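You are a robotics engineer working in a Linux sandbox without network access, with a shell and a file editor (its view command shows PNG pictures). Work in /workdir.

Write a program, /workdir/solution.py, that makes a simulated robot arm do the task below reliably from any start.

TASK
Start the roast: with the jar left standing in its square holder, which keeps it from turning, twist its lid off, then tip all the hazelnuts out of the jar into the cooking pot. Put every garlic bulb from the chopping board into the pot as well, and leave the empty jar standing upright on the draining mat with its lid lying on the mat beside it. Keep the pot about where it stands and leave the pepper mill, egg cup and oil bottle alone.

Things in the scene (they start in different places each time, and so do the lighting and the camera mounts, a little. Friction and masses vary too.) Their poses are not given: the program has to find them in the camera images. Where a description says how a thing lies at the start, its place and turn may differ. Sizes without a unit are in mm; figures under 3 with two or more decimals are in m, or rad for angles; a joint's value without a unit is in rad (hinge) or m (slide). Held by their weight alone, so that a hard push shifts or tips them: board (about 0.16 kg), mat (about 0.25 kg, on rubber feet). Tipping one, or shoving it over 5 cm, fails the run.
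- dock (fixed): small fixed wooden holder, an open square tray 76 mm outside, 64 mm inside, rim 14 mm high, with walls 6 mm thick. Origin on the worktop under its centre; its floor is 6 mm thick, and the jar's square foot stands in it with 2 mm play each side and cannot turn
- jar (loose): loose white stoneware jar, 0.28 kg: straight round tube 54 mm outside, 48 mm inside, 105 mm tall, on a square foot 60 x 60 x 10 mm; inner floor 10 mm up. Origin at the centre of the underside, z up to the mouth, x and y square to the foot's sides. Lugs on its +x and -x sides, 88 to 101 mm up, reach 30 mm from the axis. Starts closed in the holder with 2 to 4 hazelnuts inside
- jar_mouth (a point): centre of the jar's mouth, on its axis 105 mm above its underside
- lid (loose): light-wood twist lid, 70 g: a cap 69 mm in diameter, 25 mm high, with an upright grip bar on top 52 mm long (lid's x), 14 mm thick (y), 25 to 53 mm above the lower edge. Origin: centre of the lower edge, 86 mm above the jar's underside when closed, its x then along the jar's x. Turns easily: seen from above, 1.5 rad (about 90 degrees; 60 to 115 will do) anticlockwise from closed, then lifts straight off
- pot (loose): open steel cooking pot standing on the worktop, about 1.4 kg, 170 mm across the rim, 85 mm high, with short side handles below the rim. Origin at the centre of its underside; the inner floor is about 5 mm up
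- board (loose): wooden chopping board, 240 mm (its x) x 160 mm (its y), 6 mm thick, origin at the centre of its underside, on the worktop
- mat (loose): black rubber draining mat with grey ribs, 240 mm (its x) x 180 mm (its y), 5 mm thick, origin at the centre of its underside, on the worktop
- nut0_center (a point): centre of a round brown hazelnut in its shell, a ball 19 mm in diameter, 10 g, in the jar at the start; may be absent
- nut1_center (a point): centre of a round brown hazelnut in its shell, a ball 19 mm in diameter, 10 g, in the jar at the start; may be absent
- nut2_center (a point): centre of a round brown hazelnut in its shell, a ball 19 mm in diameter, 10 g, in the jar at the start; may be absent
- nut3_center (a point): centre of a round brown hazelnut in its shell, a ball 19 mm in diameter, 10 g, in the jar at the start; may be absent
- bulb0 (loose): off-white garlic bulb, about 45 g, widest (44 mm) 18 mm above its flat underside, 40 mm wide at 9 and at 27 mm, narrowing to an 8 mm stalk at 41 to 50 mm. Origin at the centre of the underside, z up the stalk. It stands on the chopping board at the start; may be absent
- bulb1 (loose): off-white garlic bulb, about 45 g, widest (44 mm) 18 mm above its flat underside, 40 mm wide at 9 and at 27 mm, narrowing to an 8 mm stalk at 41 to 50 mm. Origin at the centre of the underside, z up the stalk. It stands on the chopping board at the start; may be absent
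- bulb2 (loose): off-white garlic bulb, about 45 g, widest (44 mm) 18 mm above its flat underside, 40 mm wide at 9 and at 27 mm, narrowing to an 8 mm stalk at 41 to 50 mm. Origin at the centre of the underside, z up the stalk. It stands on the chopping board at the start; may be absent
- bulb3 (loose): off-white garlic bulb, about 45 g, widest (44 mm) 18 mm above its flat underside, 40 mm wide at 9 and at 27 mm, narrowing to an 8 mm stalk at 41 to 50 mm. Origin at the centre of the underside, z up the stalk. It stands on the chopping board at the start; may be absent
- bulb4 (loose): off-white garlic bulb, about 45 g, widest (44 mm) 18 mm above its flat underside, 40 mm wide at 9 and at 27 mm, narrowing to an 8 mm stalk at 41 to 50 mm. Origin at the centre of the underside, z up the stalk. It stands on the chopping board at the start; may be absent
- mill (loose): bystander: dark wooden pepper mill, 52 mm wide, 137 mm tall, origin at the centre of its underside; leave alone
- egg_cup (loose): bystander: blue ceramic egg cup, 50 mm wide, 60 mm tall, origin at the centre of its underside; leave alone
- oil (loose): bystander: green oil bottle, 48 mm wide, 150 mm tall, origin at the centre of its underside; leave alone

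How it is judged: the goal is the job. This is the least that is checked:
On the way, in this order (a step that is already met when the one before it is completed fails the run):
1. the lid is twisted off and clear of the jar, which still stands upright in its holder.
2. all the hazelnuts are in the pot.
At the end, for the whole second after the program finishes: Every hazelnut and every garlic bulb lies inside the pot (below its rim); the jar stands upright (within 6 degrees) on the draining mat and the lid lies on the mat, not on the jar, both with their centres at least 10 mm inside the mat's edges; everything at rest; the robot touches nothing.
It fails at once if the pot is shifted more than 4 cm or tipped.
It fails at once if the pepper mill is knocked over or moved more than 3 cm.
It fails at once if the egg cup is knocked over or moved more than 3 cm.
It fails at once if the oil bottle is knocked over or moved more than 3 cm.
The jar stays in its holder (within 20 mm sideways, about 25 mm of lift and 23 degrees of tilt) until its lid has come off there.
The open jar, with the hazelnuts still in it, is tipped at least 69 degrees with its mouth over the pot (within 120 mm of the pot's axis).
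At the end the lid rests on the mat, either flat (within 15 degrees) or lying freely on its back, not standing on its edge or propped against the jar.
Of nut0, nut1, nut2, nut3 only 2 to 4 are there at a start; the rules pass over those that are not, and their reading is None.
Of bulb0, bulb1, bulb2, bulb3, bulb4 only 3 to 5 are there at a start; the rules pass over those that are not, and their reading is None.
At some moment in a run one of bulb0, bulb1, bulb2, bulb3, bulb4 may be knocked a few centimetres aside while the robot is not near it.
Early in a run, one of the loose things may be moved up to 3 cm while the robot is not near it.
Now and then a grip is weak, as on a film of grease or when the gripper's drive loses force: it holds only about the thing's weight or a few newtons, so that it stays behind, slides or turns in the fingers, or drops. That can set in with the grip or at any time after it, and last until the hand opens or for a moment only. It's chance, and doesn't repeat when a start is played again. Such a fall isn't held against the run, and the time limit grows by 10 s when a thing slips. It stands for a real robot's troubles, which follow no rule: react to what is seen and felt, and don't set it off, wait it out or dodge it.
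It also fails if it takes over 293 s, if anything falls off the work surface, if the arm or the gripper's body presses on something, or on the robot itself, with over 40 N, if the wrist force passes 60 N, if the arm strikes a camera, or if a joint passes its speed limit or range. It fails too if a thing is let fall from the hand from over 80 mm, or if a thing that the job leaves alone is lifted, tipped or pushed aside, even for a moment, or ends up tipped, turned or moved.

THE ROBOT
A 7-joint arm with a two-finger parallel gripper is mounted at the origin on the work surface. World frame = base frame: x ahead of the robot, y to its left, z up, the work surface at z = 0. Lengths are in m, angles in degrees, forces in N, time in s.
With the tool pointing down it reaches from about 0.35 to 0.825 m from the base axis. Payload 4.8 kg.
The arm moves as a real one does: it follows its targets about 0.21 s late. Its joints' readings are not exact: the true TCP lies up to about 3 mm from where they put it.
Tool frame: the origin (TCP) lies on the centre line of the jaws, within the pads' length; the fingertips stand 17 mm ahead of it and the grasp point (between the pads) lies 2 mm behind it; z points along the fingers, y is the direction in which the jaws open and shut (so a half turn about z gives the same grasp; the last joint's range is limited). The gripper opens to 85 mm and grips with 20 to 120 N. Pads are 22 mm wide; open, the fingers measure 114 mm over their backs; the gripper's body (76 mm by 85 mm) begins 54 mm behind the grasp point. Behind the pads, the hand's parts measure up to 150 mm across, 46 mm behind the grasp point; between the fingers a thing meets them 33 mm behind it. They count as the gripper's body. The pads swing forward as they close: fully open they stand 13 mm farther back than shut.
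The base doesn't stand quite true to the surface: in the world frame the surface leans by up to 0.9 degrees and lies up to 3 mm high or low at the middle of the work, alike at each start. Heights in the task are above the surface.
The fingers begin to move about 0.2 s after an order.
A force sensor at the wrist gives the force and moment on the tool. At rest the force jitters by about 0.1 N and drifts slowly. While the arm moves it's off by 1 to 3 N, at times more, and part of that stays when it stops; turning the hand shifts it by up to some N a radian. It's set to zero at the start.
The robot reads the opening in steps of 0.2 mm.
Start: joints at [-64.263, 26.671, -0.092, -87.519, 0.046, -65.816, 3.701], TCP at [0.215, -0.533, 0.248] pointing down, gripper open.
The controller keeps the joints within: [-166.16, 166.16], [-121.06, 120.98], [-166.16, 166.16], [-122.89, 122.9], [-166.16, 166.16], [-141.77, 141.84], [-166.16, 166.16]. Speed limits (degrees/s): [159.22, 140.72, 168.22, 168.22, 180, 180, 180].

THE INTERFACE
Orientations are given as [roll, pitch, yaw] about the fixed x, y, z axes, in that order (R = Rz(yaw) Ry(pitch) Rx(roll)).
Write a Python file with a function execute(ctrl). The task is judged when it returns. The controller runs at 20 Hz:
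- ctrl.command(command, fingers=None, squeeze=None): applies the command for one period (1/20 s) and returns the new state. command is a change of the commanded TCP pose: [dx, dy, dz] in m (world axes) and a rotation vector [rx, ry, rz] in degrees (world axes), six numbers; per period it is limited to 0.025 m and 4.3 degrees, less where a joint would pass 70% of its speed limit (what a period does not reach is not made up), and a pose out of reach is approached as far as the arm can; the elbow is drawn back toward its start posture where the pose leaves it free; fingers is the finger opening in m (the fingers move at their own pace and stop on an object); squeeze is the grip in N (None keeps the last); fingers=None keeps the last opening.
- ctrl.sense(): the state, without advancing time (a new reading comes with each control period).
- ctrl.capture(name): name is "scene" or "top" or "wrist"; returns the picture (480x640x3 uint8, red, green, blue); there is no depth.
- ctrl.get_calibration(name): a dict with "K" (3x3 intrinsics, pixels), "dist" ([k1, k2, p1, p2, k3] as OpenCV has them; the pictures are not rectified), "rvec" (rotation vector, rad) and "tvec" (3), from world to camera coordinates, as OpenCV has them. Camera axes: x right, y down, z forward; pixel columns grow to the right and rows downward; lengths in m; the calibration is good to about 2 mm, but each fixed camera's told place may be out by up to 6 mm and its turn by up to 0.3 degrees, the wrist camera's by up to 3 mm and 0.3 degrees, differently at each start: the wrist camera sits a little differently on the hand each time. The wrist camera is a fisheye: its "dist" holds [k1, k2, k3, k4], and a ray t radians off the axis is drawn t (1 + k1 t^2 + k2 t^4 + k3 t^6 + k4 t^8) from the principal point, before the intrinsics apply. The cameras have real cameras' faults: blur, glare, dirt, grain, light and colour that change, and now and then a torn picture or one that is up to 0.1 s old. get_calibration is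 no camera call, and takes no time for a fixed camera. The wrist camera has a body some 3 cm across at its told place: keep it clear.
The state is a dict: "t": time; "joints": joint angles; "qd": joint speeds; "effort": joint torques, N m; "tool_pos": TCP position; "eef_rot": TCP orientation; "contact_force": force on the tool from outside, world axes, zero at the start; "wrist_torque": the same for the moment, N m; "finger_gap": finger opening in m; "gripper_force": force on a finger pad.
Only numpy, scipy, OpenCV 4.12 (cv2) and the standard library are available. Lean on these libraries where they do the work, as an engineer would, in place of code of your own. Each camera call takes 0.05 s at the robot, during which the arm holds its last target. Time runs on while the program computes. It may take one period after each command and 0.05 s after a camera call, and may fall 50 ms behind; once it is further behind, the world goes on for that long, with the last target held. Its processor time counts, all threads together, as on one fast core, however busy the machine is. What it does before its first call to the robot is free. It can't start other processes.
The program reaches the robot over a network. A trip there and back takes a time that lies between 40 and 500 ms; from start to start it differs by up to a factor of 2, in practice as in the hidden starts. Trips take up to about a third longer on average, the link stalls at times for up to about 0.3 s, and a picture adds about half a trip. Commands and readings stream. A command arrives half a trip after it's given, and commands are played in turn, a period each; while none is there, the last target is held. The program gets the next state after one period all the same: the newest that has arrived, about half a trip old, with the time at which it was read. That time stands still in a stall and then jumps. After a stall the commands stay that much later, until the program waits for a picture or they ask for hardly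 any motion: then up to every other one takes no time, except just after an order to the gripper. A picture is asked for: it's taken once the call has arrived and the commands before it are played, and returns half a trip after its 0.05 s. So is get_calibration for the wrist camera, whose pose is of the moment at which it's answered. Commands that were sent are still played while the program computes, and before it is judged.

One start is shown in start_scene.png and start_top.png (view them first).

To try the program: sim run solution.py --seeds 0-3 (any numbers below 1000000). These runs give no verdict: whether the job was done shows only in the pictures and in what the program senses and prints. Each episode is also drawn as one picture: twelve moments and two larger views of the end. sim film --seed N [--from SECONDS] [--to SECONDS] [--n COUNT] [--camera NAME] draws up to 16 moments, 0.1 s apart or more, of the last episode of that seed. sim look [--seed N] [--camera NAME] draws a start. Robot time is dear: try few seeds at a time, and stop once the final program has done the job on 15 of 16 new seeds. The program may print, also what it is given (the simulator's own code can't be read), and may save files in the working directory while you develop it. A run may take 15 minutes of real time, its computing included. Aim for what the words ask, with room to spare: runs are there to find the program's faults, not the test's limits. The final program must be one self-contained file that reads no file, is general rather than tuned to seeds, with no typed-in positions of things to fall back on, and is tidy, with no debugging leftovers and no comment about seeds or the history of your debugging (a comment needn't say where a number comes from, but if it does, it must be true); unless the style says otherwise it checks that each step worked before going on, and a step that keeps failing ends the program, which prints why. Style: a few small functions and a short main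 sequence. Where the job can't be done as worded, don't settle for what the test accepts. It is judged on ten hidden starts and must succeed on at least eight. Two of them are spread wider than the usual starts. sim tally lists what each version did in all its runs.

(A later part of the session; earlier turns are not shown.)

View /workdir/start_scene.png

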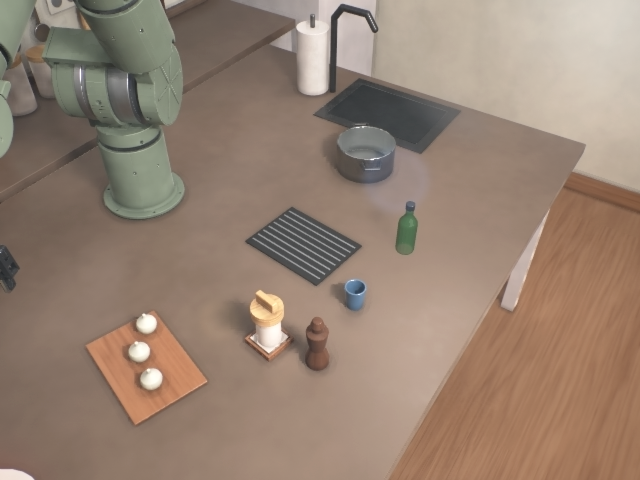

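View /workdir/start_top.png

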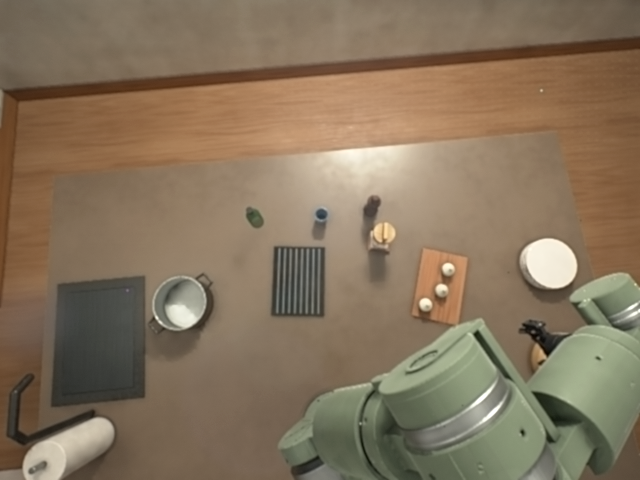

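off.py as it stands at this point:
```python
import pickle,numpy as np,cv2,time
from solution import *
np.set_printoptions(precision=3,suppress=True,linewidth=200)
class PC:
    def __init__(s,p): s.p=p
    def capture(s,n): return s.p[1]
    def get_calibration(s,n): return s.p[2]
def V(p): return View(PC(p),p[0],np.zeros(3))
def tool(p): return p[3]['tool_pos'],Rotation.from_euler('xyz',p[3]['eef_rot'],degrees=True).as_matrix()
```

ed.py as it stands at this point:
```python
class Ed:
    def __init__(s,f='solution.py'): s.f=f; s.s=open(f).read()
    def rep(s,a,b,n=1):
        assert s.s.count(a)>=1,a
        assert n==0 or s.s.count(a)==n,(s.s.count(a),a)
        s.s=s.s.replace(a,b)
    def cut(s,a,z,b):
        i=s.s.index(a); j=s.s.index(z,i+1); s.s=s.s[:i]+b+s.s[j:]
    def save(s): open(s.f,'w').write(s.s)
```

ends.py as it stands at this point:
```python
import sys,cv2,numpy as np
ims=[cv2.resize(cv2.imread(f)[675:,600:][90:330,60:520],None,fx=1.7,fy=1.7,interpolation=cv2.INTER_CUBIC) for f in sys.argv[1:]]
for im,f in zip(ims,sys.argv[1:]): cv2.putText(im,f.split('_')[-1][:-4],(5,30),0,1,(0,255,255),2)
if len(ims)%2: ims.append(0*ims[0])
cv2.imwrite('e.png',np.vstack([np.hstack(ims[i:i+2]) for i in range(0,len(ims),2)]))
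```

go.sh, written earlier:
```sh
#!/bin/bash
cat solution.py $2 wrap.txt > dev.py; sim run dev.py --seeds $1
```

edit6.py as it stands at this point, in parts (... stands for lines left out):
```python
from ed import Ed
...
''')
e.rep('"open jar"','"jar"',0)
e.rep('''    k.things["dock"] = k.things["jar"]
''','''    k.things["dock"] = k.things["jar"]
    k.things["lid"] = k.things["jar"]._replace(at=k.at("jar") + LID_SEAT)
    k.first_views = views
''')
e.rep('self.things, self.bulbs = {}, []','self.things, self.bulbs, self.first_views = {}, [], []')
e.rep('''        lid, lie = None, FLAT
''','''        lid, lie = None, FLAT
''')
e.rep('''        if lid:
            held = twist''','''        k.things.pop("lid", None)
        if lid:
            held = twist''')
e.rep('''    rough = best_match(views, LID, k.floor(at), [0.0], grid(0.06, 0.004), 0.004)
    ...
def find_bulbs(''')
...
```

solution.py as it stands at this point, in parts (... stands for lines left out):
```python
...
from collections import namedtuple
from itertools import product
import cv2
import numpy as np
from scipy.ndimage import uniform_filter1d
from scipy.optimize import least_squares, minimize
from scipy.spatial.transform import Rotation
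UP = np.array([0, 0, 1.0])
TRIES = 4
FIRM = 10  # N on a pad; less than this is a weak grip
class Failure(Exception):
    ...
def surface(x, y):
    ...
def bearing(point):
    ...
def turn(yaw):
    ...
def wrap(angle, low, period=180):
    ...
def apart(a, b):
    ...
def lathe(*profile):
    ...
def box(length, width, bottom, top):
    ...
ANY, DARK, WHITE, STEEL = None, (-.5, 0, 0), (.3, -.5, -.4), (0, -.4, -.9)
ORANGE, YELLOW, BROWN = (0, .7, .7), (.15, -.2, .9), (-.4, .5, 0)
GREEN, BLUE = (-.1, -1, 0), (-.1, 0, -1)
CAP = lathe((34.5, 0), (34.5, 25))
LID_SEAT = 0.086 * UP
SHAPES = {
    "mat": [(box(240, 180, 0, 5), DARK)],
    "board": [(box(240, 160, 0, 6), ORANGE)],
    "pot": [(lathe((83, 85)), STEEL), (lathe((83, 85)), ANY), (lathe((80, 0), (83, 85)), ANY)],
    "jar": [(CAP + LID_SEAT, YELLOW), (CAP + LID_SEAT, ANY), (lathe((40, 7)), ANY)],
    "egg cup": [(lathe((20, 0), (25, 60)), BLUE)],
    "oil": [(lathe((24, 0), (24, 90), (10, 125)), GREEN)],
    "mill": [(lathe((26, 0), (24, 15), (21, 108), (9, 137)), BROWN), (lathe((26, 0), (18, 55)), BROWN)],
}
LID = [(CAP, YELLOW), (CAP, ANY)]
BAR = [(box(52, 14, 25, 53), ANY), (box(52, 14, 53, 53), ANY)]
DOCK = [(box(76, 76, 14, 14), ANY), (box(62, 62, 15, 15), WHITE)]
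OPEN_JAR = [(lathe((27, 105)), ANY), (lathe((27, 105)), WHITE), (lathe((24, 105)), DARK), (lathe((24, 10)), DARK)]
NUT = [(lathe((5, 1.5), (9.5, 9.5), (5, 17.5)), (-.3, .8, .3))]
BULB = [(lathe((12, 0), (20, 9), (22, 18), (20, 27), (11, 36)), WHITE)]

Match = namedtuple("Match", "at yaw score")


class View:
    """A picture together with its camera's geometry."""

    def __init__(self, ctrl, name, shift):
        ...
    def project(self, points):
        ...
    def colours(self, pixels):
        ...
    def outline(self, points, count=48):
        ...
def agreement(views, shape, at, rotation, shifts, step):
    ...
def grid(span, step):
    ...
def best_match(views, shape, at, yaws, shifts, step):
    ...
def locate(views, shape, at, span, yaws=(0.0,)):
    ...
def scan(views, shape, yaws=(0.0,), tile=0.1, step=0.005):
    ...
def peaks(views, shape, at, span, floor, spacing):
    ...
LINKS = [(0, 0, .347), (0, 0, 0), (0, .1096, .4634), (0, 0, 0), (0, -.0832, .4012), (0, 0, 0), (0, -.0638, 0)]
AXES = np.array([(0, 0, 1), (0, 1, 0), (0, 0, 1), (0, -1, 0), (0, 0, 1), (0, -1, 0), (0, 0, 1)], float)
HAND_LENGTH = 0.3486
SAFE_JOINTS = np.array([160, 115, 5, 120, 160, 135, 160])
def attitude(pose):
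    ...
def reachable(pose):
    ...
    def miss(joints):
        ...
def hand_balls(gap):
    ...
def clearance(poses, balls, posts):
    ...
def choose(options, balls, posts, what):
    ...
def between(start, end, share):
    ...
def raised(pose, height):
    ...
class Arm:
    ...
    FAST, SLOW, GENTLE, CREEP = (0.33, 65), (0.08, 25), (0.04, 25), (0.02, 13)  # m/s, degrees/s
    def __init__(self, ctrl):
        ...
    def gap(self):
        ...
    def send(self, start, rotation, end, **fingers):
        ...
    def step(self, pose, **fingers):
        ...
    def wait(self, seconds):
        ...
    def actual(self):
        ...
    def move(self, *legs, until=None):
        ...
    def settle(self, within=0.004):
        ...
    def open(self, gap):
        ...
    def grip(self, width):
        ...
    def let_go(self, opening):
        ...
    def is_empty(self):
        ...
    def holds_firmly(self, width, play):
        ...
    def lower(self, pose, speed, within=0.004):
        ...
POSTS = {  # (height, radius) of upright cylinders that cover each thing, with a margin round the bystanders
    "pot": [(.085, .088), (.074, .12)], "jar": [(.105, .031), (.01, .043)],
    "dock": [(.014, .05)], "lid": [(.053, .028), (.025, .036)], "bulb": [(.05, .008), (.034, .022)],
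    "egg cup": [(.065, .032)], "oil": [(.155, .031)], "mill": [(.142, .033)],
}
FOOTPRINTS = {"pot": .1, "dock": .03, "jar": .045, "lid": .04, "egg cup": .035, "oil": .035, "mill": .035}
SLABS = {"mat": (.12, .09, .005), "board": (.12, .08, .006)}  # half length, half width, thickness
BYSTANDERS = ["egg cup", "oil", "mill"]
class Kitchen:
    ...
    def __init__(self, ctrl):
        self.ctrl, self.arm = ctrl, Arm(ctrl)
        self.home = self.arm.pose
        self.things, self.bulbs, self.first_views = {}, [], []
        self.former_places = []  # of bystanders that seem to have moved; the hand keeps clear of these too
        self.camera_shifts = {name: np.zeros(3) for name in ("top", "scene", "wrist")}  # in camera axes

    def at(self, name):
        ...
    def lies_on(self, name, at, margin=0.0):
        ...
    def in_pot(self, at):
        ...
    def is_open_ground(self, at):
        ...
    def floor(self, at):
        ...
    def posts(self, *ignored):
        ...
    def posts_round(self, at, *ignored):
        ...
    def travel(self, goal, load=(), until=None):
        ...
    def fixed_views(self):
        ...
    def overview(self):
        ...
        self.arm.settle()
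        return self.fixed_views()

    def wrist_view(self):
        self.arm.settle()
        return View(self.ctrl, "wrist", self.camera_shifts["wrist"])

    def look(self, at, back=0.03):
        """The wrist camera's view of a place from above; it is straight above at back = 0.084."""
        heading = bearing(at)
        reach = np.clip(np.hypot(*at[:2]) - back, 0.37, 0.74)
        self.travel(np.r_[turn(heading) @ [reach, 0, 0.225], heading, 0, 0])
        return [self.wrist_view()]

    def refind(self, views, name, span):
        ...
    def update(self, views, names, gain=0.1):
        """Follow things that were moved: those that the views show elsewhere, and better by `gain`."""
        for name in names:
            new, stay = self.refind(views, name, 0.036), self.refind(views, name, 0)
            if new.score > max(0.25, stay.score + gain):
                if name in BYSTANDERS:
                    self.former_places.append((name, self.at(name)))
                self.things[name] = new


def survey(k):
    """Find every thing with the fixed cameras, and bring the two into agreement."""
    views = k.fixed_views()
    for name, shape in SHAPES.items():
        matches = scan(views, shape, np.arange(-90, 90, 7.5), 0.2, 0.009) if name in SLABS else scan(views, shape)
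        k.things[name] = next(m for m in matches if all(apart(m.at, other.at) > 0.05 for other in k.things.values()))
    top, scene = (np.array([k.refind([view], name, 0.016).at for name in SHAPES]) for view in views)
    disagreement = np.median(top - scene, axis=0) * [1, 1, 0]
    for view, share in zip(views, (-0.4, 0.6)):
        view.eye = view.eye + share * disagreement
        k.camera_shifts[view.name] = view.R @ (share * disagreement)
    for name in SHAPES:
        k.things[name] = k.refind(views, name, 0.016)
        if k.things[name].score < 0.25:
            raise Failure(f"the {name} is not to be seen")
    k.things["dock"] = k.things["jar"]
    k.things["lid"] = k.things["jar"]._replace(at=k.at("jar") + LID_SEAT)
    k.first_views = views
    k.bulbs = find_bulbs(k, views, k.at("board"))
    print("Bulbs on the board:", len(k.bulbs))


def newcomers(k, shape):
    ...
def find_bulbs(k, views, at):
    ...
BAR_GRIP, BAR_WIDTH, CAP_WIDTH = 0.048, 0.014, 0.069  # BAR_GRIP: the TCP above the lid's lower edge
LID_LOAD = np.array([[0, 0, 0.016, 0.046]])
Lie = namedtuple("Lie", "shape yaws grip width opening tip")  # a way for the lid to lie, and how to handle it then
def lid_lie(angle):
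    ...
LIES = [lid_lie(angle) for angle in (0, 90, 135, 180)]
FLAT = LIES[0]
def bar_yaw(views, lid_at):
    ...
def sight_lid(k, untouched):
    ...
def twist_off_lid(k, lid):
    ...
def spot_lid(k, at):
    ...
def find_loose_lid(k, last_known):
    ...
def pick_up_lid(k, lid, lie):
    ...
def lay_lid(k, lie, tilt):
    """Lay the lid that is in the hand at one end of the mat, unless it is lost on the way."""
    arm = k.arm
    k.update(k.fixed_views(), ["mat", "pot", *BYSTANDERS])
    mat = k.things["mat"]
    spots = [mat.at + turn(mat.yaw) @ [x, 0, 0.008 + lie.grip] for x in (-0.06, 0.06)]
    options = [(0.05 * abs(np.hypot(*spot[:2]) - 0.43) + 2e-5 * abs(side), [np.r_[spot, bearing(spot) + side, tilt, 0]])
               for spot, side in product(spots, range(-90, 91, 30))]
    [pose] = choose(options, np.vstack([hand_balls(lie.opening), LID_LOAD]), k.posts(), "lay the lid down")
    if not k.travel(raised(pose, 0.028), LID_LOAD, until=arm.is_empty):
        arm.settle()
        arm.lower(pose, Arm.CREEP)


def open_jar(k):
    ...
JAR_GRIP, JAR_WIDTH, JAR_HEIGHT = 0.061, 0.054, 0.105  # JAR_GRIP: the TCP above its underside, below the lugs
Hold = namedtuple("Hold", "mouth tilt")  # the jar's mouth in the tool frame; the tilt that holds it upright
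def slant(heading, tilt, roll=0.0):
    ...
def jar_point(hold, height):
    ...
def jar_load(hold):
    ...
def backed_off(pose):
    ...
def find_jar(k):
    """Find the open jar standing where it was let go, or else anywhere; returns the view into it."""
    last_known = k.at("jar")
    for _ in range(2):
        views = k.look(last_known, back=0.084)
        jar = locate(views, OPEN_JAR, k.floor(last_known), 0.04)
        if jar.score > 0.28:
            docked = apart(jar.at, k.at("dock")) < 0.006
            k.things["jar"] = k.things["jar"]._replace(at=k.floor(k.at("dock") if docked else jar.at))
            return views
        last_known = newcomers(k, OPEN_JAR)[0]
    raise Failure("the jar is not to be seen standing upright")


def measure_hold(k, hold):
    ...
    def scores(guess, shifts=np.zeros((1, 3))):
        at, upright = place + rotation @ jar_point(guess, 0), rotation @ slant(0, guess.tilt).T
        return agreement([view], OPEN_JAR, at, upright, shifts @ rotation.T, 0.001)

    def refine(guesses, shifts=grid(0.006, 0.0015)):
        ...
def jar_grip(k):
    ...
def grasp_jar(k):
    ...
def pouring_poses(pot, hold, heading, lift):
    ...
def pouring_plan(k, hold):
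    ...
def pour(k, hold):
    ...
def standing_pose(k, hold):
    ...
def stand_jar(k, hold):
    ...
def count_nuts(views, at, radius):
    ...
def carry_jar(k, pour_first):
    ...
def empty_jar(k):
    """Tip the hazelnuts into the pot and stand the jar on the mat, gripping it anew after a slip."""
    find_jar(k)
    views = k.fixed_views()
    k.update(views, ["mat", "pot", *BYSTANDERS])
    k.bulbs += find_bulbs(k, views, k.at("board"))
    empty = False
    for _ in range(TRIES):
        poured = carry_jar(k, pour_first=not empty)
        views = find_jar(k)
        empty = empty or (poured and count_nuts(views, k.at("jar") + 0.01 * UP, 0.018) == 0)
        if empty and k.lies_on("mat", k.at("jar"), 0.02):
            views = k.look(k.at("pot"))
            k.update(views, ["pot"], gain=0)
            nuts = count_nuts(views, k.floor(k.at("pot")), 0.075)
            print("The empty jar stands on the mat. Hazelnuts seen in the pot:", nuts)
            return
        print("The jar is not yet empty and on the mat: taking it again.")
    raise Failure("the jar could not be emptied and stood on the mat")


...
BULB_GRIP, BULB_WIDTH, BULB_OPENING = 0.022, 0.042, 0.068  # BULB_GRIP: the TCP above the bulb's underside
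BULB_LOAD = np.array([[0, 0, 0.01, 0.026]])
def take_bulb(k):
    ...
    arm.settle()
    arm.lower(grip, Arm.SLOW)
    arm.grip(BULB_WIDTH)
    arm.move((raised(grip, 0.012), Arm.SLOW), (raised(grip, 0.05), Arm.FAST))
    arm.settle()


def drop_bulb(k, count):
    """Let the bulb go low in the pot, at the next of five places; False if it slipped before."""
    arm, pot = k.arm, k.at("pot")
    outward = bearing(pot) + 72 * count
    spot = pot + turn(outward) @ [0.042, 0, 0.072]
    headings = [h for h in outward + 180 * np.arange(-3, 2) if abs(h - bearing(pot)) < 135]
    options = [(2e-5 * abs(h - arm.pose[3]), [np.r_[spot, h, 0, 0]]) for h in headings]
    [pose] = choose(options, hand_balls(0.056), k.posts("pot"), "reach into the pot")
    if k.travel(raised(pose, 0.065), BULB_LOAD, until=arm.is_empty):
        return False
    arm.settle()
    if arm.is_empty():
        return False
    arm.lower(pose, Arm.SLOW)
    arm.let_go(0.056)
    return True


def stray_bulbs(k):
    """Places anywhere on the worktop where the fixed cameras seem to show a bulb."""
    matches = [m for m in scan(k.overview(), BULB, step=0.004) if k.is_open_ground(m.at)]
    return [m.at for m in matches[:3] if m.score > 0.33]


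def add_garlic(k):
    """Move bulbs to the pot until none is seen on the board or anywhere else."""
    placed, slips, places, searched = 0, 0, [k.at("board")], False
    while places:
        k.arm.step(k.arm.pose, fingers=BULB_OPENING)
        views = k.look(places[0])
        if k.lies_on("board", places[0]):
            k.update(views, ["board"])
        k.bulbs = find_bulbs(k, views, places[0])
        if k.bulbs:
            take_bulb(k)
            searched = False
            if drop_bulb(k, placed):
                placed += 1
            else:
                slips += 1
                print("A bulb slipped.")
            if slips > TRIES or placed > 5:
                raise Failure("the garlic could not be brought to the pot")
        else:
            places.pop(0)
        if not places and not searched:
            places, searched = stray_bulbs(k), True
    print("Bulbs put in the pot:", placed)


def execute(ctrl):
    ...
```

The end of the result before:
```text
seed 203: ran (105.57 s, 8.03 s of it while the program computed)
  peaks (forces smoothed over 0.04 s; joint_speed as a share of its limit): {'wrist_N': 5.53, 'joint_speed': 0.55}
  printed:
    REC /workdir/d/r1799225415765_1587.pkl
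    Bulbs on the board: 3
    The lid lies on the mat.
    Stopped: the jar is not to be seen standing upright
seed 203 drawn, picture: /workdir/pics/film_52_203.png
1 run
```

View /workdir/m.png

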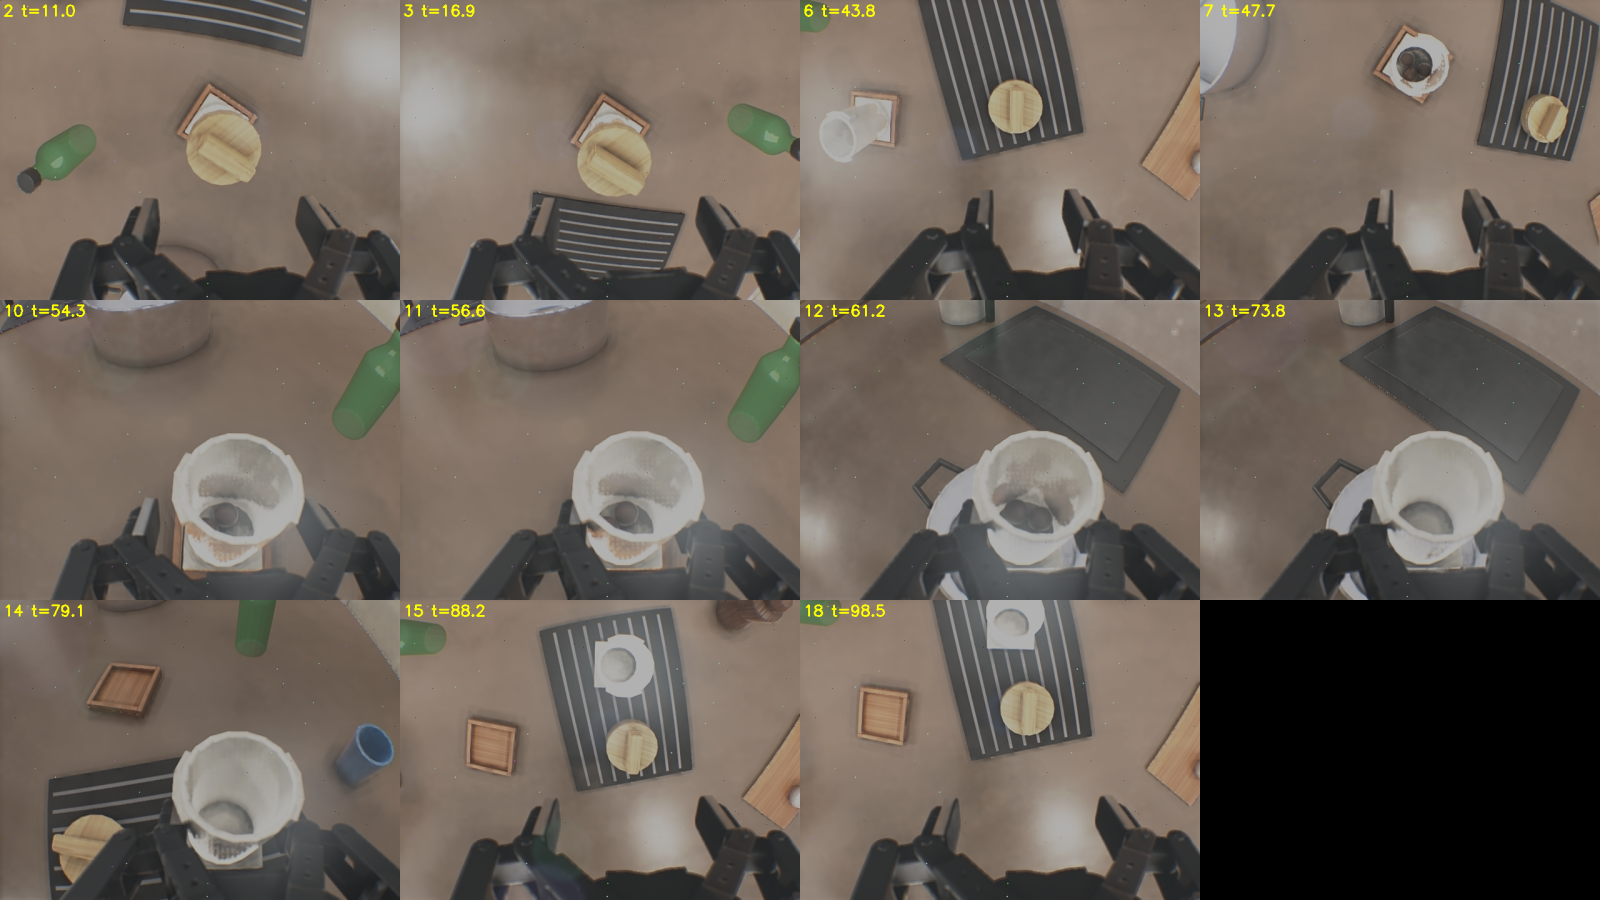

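```bash
cd /workdir; cat > t6.py <<'E'
from off import *
import glob
BODY=np.vstack([box(60,60,0,10),lathe((27,105)),box(58,24,101,101)])
NEW=[(BODY,WHITE),(BODY,ANY),(lathe((24,10)),DARK)]
for f in sorted(glob.glob('d/r*.pkl')):
    log,pics=pickle.load(open(f,'rb'))
    for i,p in enumerate(pics):
        if p[0]!='wrist' or abs(p[3]['eef_rot'][1])>5 or p[3]['t']<35 or p[3]['tool_pos'][2]<.2: continue
        pos,R=tool(p); c=surface(*(pos+R[:,0]*.084)[:2])+.005*UP; v=[V(p)]
        o=locate(v,OPEN_JAR,c,.04); n=locate(v,NEW,c,.04,np.arange(0,180,15.))
        print(f[-12:-4],i,'old %.2f new %.2f'%(o.score,n.score),((n.at-c)[:2]*1e3).round(),((n.at-o.at)[:2]*1e3).round()) if (n.score>.3 or o.score>.25) else None
E
OMP_NUM_THREADS=1 python3 t6.py | sort -k6 -n
```

```text
21511988 6 old 0.19 new 0.32 [-26.  19.] [ 6. -1.]
055_7056 17 old 0.30 new 0.38 [-3. -5.] [0. 1.]
267_7056 17 old 0.30 new 0.39 [-1. -6.] [0. 1.]
765_1587 15 old 0.28 new 0.52 [-3. -6.] [-1. -1.]
055_7056 23 old 0.35 new 0.58 [ 0. -7.] [-1.  1.]
22258684 15 old 0.38 new 0.59 [-0. -7.] [-0.  1.]
21512096 16 old 0.36 new 0.62 [ 0. -2.] [-1.  0.]
21512096 7 old 0.39 new 0.63 [-3. -1.] [-0.  0.]
21511959 16 old 0.46 new 0.64 [-1.  2.] [ 0. -1.]
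22258619 15 old 0.39 new 0.64 [-3. -2.] [-0.  1.]
267_7056 7 old 0.40 new 0.64 [-3. -2.] [-0.  0.]
21511959 7 old 0.55 new 0.66 [ 0. -1.] [-1.  0.]
22258684 7 old 0.46 new 0.66 [ 2. -2.] [-1.  0.]
22258622 15 old 0.38 new 0.68 [ 1. -2.] [-1. -1.]
20986535 15 old 0.42 new 0.69 [-3. -1.] [0. 0.]
22720263 15 old 0.45 new 0.70 [ 1. -5.] [-1.  0.]
22720263 27 old 0.40 new 0.70 [ 1. -4.] [-1. -1.]
21511988 19 old 0.46 new 0.71 [-2. -1.] [-1.  1.]
21512001 18 old 0.44 new 0.71 [-2.  0.] [0. 0.]
22258621 15 old 0.41 new 0.71 [-2. -4.] [-0.  0.]
22258622 7 old 0.51 new 0.71 [ 1. -1.] [-1. -1.]
055_7056 7 old 0.48 new 0.72 [-4. -1.] [-1.  1.]
21511988 12 old 0.52 new 0.72 [-1. -2.] [0. 1.]
22258619 7 old 0.57 new 0.72 [-2.  1.] [-1.  0.]
22720263 7 old 0.52 new 0.72 [1. 0.] [-1. -1.]
765_1587 7 old 0.50 new 0.72 [-1. -1.] [-1.  0.]
20986535 7 old 0.49 new 0.73 [-4.  0.] [-1.  0.]
21511988 7 old 0.52 new 0.73 [-1. -2.] [0. 0.]
22258621 7 old 0.47 new 0.73 [-1. -1.] [-1.  0.]
22720263 21 old 0.50 new 0.73 [ 4. -2.] [-1.  0.]
21512001 9 old 0.52 new 0.74 [-2. -3.] [0. 0.]
905_6758 13 old 0.56 new 0.74 [-2.  2.] [-0.  0.]
905_6758 19 old 0.45 new 0.74 [-3. -3.] [1. 0.]
905_6758 7 old 0.46 new 0.74 [-1. -1.] [-1.  0.]
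```

```bash
cd /workdir; cat > edit10.py <<'E'
from ed import Ed
e=Ed()
e.rep('''OPEN_JAR = [(lathe((27, 105)), ANY)''','''JAR_BODY = np.vstack([box(60, 60, 0, 10), box(58, 24, 101, 101), lathe((27, 105))])
OPEN_JAR = [(JAR_BODY, WHITE), (JAR_BODY, ANY), (lathe((24, 10)), DARK)]
HELD_JAR = [(lathe((27, 105)), ANY)''')
e.rep('agreement([view], OPEN_JAR,','agreement([view], HELD_JAR,')
e.rep('''locate(views, OPEN_JAR, k.floor(last_known), 0.04)
        if jar.score > 0.28:''','''locate(views, OPEN_JAR, k.floor(last_known), 0.04, np.arange(0, 180, 15.0))
        if jar.score > 0.36:''')
e.rep('''def stray_bulbs(k):''','''def stray_bulbs(k, some_missing):''')
e.rep('if m.score > 0.33]','if m.score > (0.33 if some_missing else 0.5)]')
e.rep('stray_bulbs(k), True','stray_bulbs(k, placed < k.bulbs_at_start), True')
e.rep('''    print("Bulbs on the board:", len(k.bulbs))''','''    k.bulbs_at_start = len(k.bulbs)
    print("Bulbs on the board:", k.bulbs_at_start)''')
e.rep('''        self.things, self.bulbs, self.first_views = {}, [], []
''','''        self.things, self.bulbs = {}, []
        self.first_views, self.bulbs_at_start = [], 0
''')
e.save()
E
python3 edit10.py; awk 'length>120{print FNR}' solution.py; md5sum solution.py; sim run solution.py --seeds 300-303 | tee f3.txt | grep -v "drawn\|printed"; sim run solution.py --seeds 304-307 | tee f4.txt | grep -v "drawn\|printed"; python3 ends.py pics/film_*_30[0-7].png
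```

View /workdir/e.png

```text
759eb7549e88355a82b7d23ac68a7f65  solution.py
seed 300: ran (169.11 s, 8.78 s of it while the program computed)
  peaks (forces smoothed over 0.04 s; joint_speed as a share of its limit): {'wrist_N': 28.2, 'joint_speed': 0.44}
    Bulbs on the board: 4
    The lid lies on the mat.
    The empty jar stands on the mat. Hazelnuts seen in the pot: 2
    Bulbs put in the pot: 4
seed 301: ran (191.59 s, 6.84 s of it while the program computed)
  peaks (forces smoothed over 0.04 s; joint_speed as a share of its limit): {'wrist_N': 20.77, 'joint_speed': 0.6}
    Bulbs on the board: 5
    The lid lies on the mat.
    The empty jar stands on the mat. Hazelnuts seen in the pot: 4
    Bulbs put in the pot: 5
seed 302: ran (173.92 s, 6.49 s of it while the program computed)
  peaks (forces smoothed over 0.04 s; joint_speed as a share of its limit): {'wrist_N': 28.84, 'joint_speed': 0.48}
    Bulbs on the board: 5
    The lid lies on the mat.
    The empty jar stands on the mat. Hazelnuts seen in the pot: 4
    Bulbs put in the pot: 5
seed 303: ran (147.08 s, 5.9 s of it while the program computed)
  peaks (forces smoothed over 0.04 s; joint_speed as a share of its limit): {'wrist_N': 25.86, 'joint_speed': 0.49}
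    Bulbs on the board: 3
    The lid lies on the mat.
    The empty jar stands on the mat. Hazelnuts seen in the pot: 2
    Bulbs put in the pot: 3
4 run
seed 304: ran (182.38 s, 6.22 s of it while the program computed)
  peaks (forces smoothed over 0.04 s; joint_speed as a share of its limit): {'wrist_N': 20.38, 'joint_speed': 0.49}
    Bulbs on the board: 5
    The lid lies on the mat.
    The empty jar stands on the mat. Hazelnuts seen in the pot: 3
    Bulbs put in the pot: 5
seed 305: ran (147.83 s, 4.45 s of it while the program computed)
  peaks (forces smoothed over 0.04 s; joint_speed as a share of its limit): {'wrist_N': 25.45, 'joint_speed': 0.51}
    Bulbs on the board: 3
    The lid lies on the mat.
    The empty jar stands on the mat. Hazelnuts seen in the pot: 0
    Bulbs put in the pot: 3
seed 306: ran (181.02 s, 5.66 s of it while the program computed)
  peaks (forces smoothed over 0.04 s; joint_speed as a share of its limit): {'wrist_N': 24.19, 'joint_speed': 0.44}
    Bulbs on the board: 5
    The lid lies on the mat.
    The empty jar stands on the mat. Hazelnuts seen in the pot: 2
    Bulbs put in the pot: 5
seed 307: ran (156.59 s, 5.81 s of it while the program computed)
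  peaks (forces smoothed over 0.04 s; joint_speed as a share of its limit): {'wrist_N': 14.87, 'joint_speed': 0.36}
    Bulbs on the board: 3
    The lid lies on the mat.
    The empty jar stands on the mat. Hazelnuts seen in the pot: 2
    Bulbs put in the pot: 3
4 run
```

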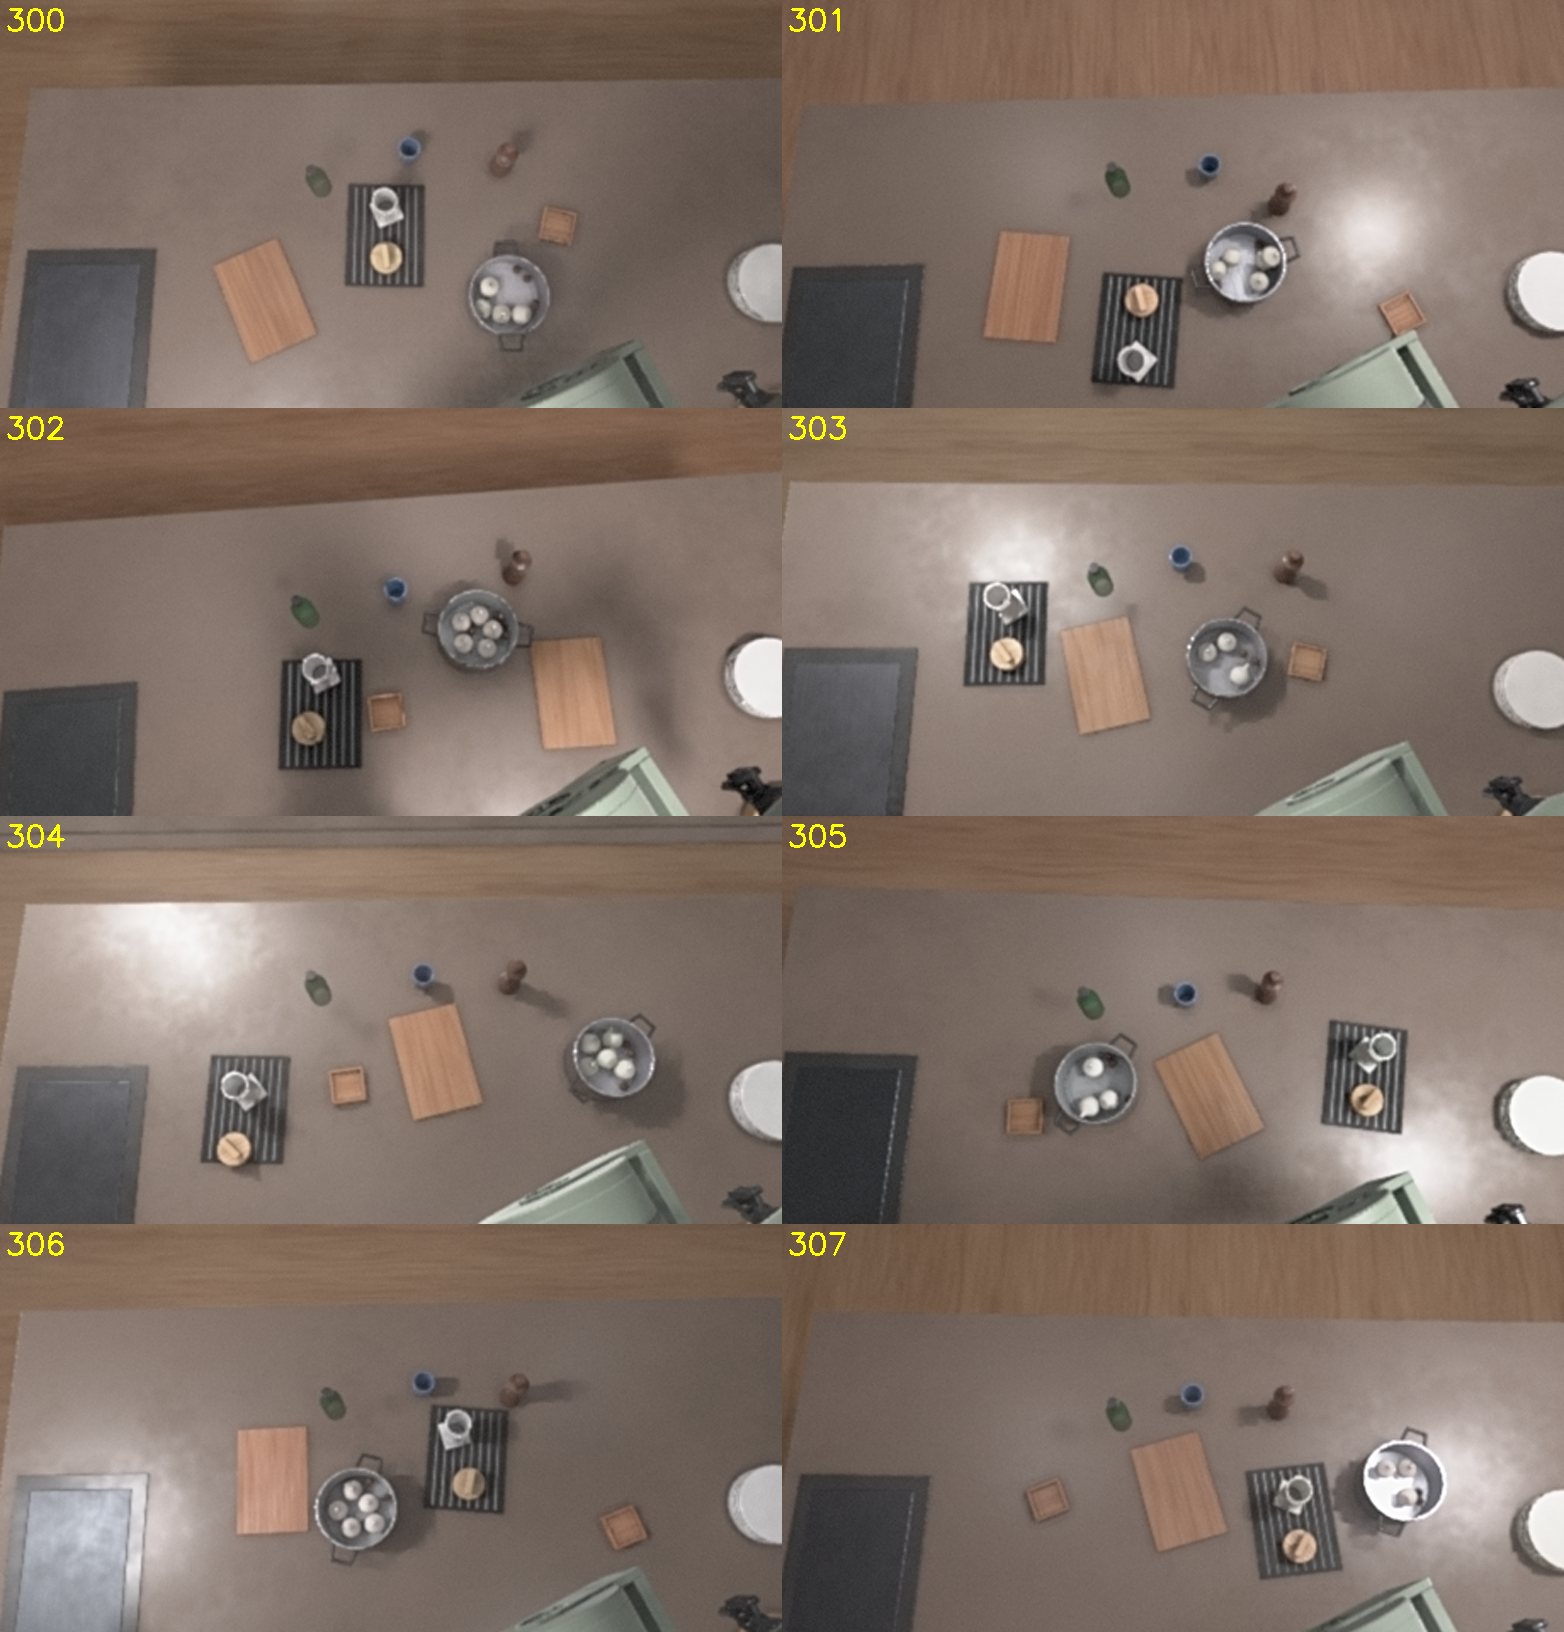

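```bash
cd /workdir; sim film --seed 305 --from 84 --to 95 --n 4 --camera wrist; sim film --seed 301 --from 176 --to 182 --n 4 --camera wrist; sim film --seed 304 --from 0 --to 55 --n 12 --camera top; ls -t pics | head -3
```

```text
picture: /workdir/pics/part_2_305.png
picture: /workdir/pics/part_3_301.png
picture: /workdir/pics/part_4_304.png
part_4_304.png
part_3_301.png
part_2_305.png
```

View /workdir/pics/part_2_305.png

View /workdir/pics/part_3_301.png

View /workdir/pics/part_4_304.png

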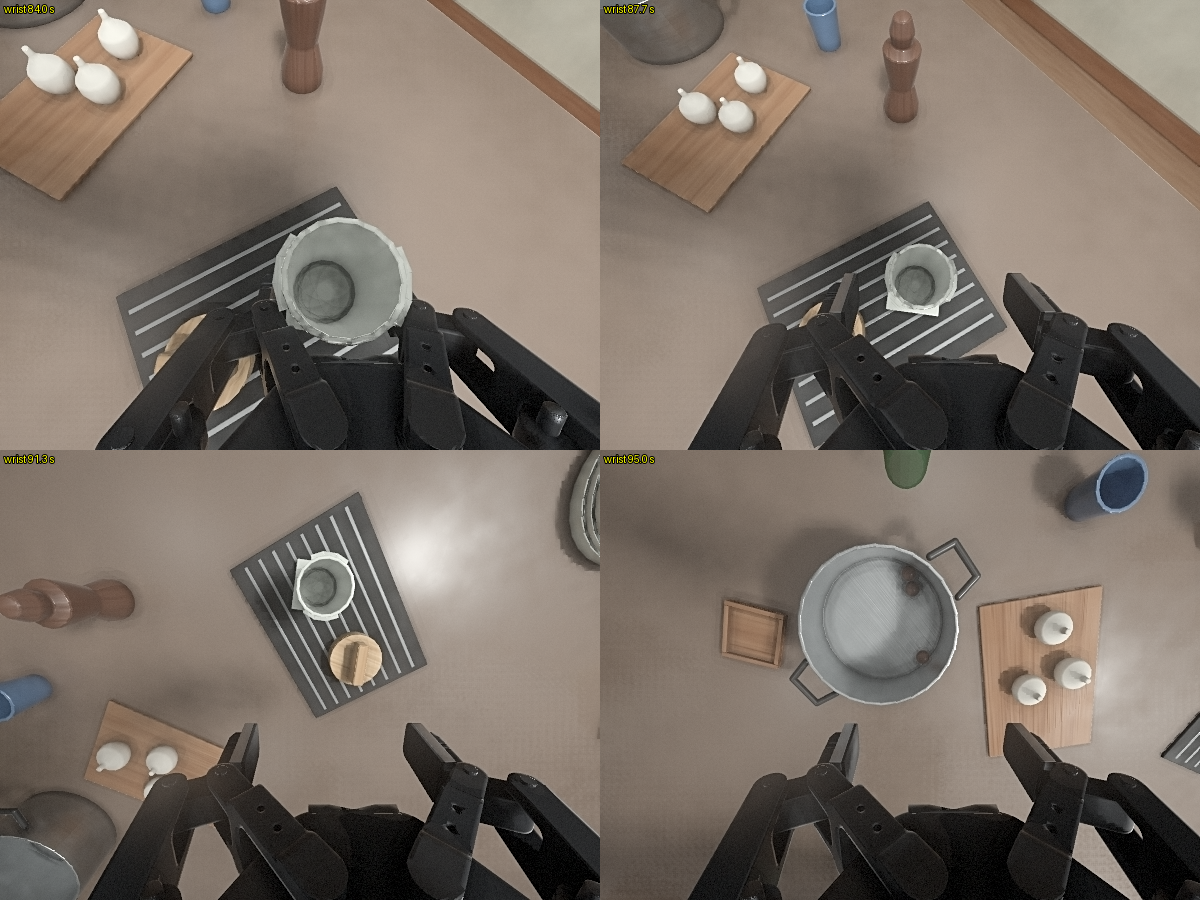

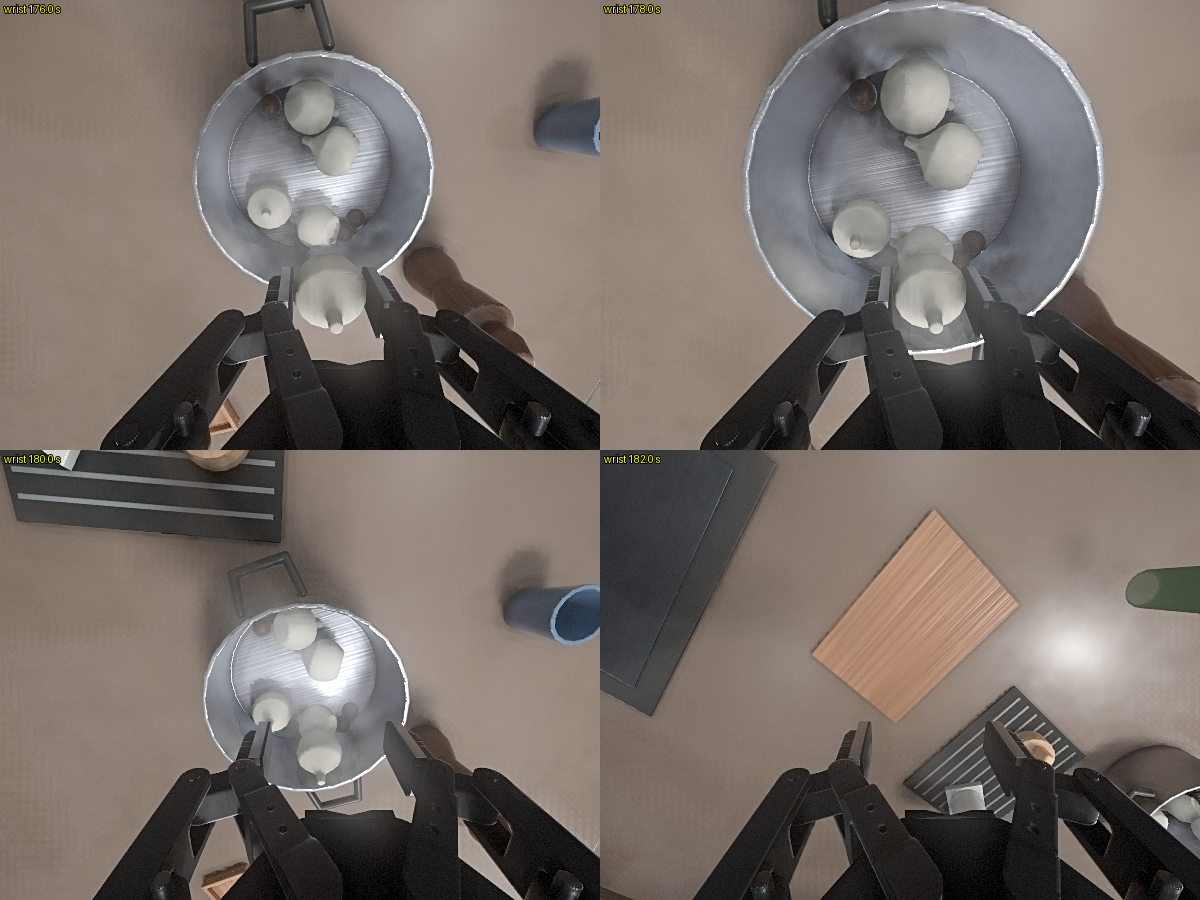

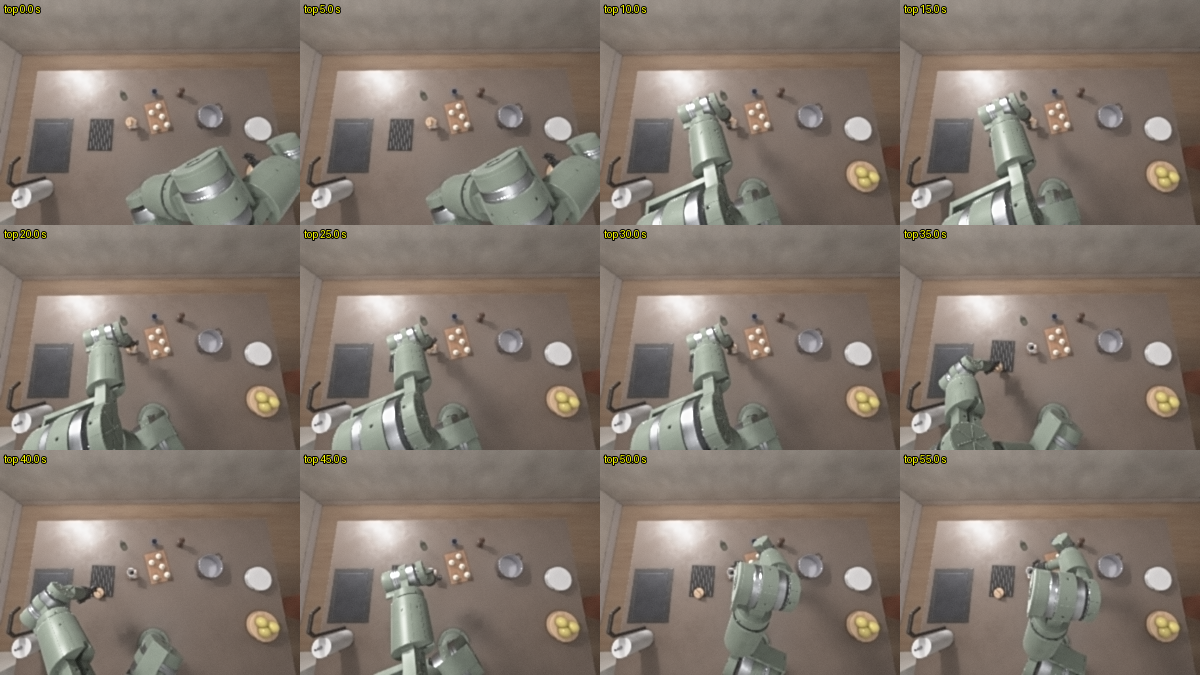

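```bash
cd /workdir; cat > edit11.py <<'E'
from ed import Ed
e=Ed()
e.rep('''            new, stay = self.refind(views, name, 0.036), self.refind(views, name, 0)
            if new.score > max(0.25, stay.score + gain):''','''            scores = [self.refind([view], name, 0.036).score for view in views]
            clear = [view for view, score in zip(views, scores) if score >= 0.75 * max(scores)] or views
            new, stay = self.refind(clear, name, 0.036), self.refind(clear, name, 0)
            if new.score > max(0.3, stay.score + gain):''')
e.rep('''"""Follow things that were moved: those that the views show elsewhere, and better by `gain`."""''','''"""Follow things that were moved: those that the unobstructed views show elsewhere, and better by `gain`."""''')
e.rep('''BULB = [(lathe((12, 0), (20, 9), (22, 18), (20, 27), (11, 36)), WHITE)]
''','''BULB_BODY = lathe((12, 0), (20, 9), (22, 18), (20, 27), (11, 36))
BULB = [(BULB_BODY, WHITE)]
BULB_IN_POT = [(BULB_BODY, ANY), (BULB_BODY, (.3, 0, .7))]
''')
e.rep('def look(self, at, back=0.03):','def look(self, at, back=0.03, load=(), until=None):')
e.rep('heading, 0, 0])\n        return [self','heading, 0, 0], load, until)\n        return [self')
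e.cut('def drop_bulb(','    [pose] = choose','''def free_spot(k, count):
    """The direction and place in the pot that lie farthest from the `count` bulbs already in it."""
    floor, taken = k.floor(k.at("pot")), []
    if count:
        views = k.look(floor, 0.06, BULB_LOAD, k.arm.is_empty)
        taken = [m.at for m in peaks(views, BULB_IN_POT, floor, 0.09, 0, 0.036) if apart(m.at, floor) < 0.064][:count]
    spots = [(bearing(floor) + a, floor + turn(bearing(floor) + a) @ [r, 0, 0])
             for r, a in product((0.042, 0.02, 0), range(0, 360, 15))]
    return max(spots, key=lambda spot: min([0.06] + [apart(spot[1], at) for at in taken]))


def drop_bulb(k, count):
    """Let the bulb go low over a free part of the pot's floor; False if it slipped before."""
    arm, (outward, spot) = k.arm, free_spot(k, count)
    headings = [h for h in outward + 180 * np.arange(-3, 2) if abs(h - bearing(spot)) < 135]
    options = [(2e-5 * abs(h - arm.pose[3]), [np.r_[spot + 0.067 * UP, h, 0, 0]]) for h in headings]
''')
e.rep('''            print("The empty jar stands on the mat. Hazelnuts seen in the pot:", nuts)''','''            print("The empty jar stands on the mat. Hazelnuts made out in the pot:", nuts)''')
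e.save()
E
python3 edit11.py; awk 'length>120{print FNR}' solution.py; cat > dbg.txt <<'E'
_up=Kitchen.update
def _u(self,views,names,gain=.1):
    old={n:self.at(n) for n in names}; _up(self,views,names,gain)
    for n in names:
        if apart(old[n],self.at(n))>.008: print('moved',n,self.at(n)-old[n],self.things[n].score,self.arm.state['t'])
Kitchen.update=_u
_pk2=peaks
def peaks(views,shape,*a):
    r=_pk2(views,shape,*a)
    if shape is BULB_IN_POT: print('POT',[(views[0].project(m.at+.018*UP)[0].round().astype(int).tolist(),round(float(m.score),2)) for m in r if apart(m.at,a[0])<.064][:6])
    return r
E
./go.sh 301,304,302 dbg.txt > o.txt 2>&1; cat o.txt
```

```text
seed 301: ran (208.63 s, 6.21 s of it while the program computed)
  peaks (forces smoothed over 0.04 s; joint_speed as a share of its limit): {'wrist_N': 19.03, 'joint_speed': 0.6}
  printed:
    REC /workdir/d/r1799226781591_5557.pkl
    Bulbs on the board: 5
    moved mat [-0.0195 -0.0095 -0.0001] 0.5685415 33.4083
    The lid lies on the mat.
    The empty jar stands on the mat. Hazelnuts made out in the pot: 4
    POT [([330, 92], 0.52), ([383, 85], 0.25), ([283, 96], 0.25), ([402, 147], 0.22), ([369, 188], 0.2)]
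    POT [([407, 133], 0.55), ([330, 90], 0.54), ([273, 107], 0.26), ([380, 81], 0.26), ([369, 187], 0.23), ([338, 145], 0.22)]
    POT [([283, 163], 0.67), ([407, 134], 0.54), ([330, 92], 0.54), ([274, 111], 0.27), ([377, 81], 0.26), ([369, 188], 0.23)]
    POT [([283, 163], 0.67), ([347, 192], 0.65), ([407, 134], 0.55), ([330, 92], 0.53), ([273, 109], 0.27), ([380, 83], 0.27)]
    Bulbs put in the pot: 5
seed 304: ran (198.76 s, 6.99 s of it while the program computed)
  peaks (forces smoothed over 0.04 s; joint_speed as a share of its limit): {'wrist_N': 22.43, 'joint_speed': 0.51}
  printed:
    REC /workdir/d/r1799226781667_6192.pkl
    Bulbs on the board: 5
    moved mat [ 0.0265 -0.0125  0.    ] 0.471662 32.7917
    The lid lies on the mat.
    The empty jar stands on the mat. Hazelnuts made out in the pot: 3
    POT [([391, 132], 0.5), ([302, 78], 0.19), ([372, 185], 0.18), ([348, 67], 0.18)]
    POT [([327, 85], 0.62), ([391, 132], 0.56), ([372, 185], 0.19), ([274, 113], 0.19)]
    POT [([325, 85], 0.67), ([392, 133], 0.58), ([328, 143], 0.57), ([273, 122], 0.24), ([370, 186], 0.21)]
    POT [([365, 196], 0.65), ([327, 85], 0.65), ([391, 132], 0.63), ([326, 142], 0.6), ([274, 113], 0.23), ([293, 177], 0.18)]
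    Bulbs put in the pot: 5
seed 302: ran (185.6 s, 5.18 s of it while the program computed)
  peaks (forces smoothed over 0.04 s; joint_speed as a share of its limit): {'wrist_N': 27.51, 'joint_speed': 0.47}
  printed:
    REC /workdir/d/r1799226781665_9989.pkl
    Bulbs on the board: 5
    moved mat [-0.022 -0.025  0.   ] 0.574125 29.5
    The lid lies on the mat.
    The empty jar stands on the mat. Hazelnuts made out in the pot: 4
    POT [([343, 89], 0.55), ([392, 120], 0.27), ([384, 187], 0.22), ([342, 202], 0.21), ([287, 168], 0.19)]
    POT [([283, 151], 0.52), ([343, 89], 0.52), ([392, 120], 0.27), ([286, 104], 0.22), ([400, 168], 0.21), ([342, 202], 0.21)]
    POT [([283, 151], 0.53), ([343, 89], 0.52), ([357, 191], 0.44), ([380, 143], 0.27), ([283, 104], 0.21)]
    POT [([343, 89], 0.61), ([283, 151], 0.52), ([369, 143], 0.51), ([354, 197], 0.48), ([286, 104], 0.22)]
    Bulbs put in the pot: 5
seed 301 drawn, picture: /workdir/pics/film_63_301.png
seed 302 drawn, picture: /workdir/pics/film_63_302.png
seed 304 drawn, picture: /workdir/pics/film_63_304.png
3 run
```

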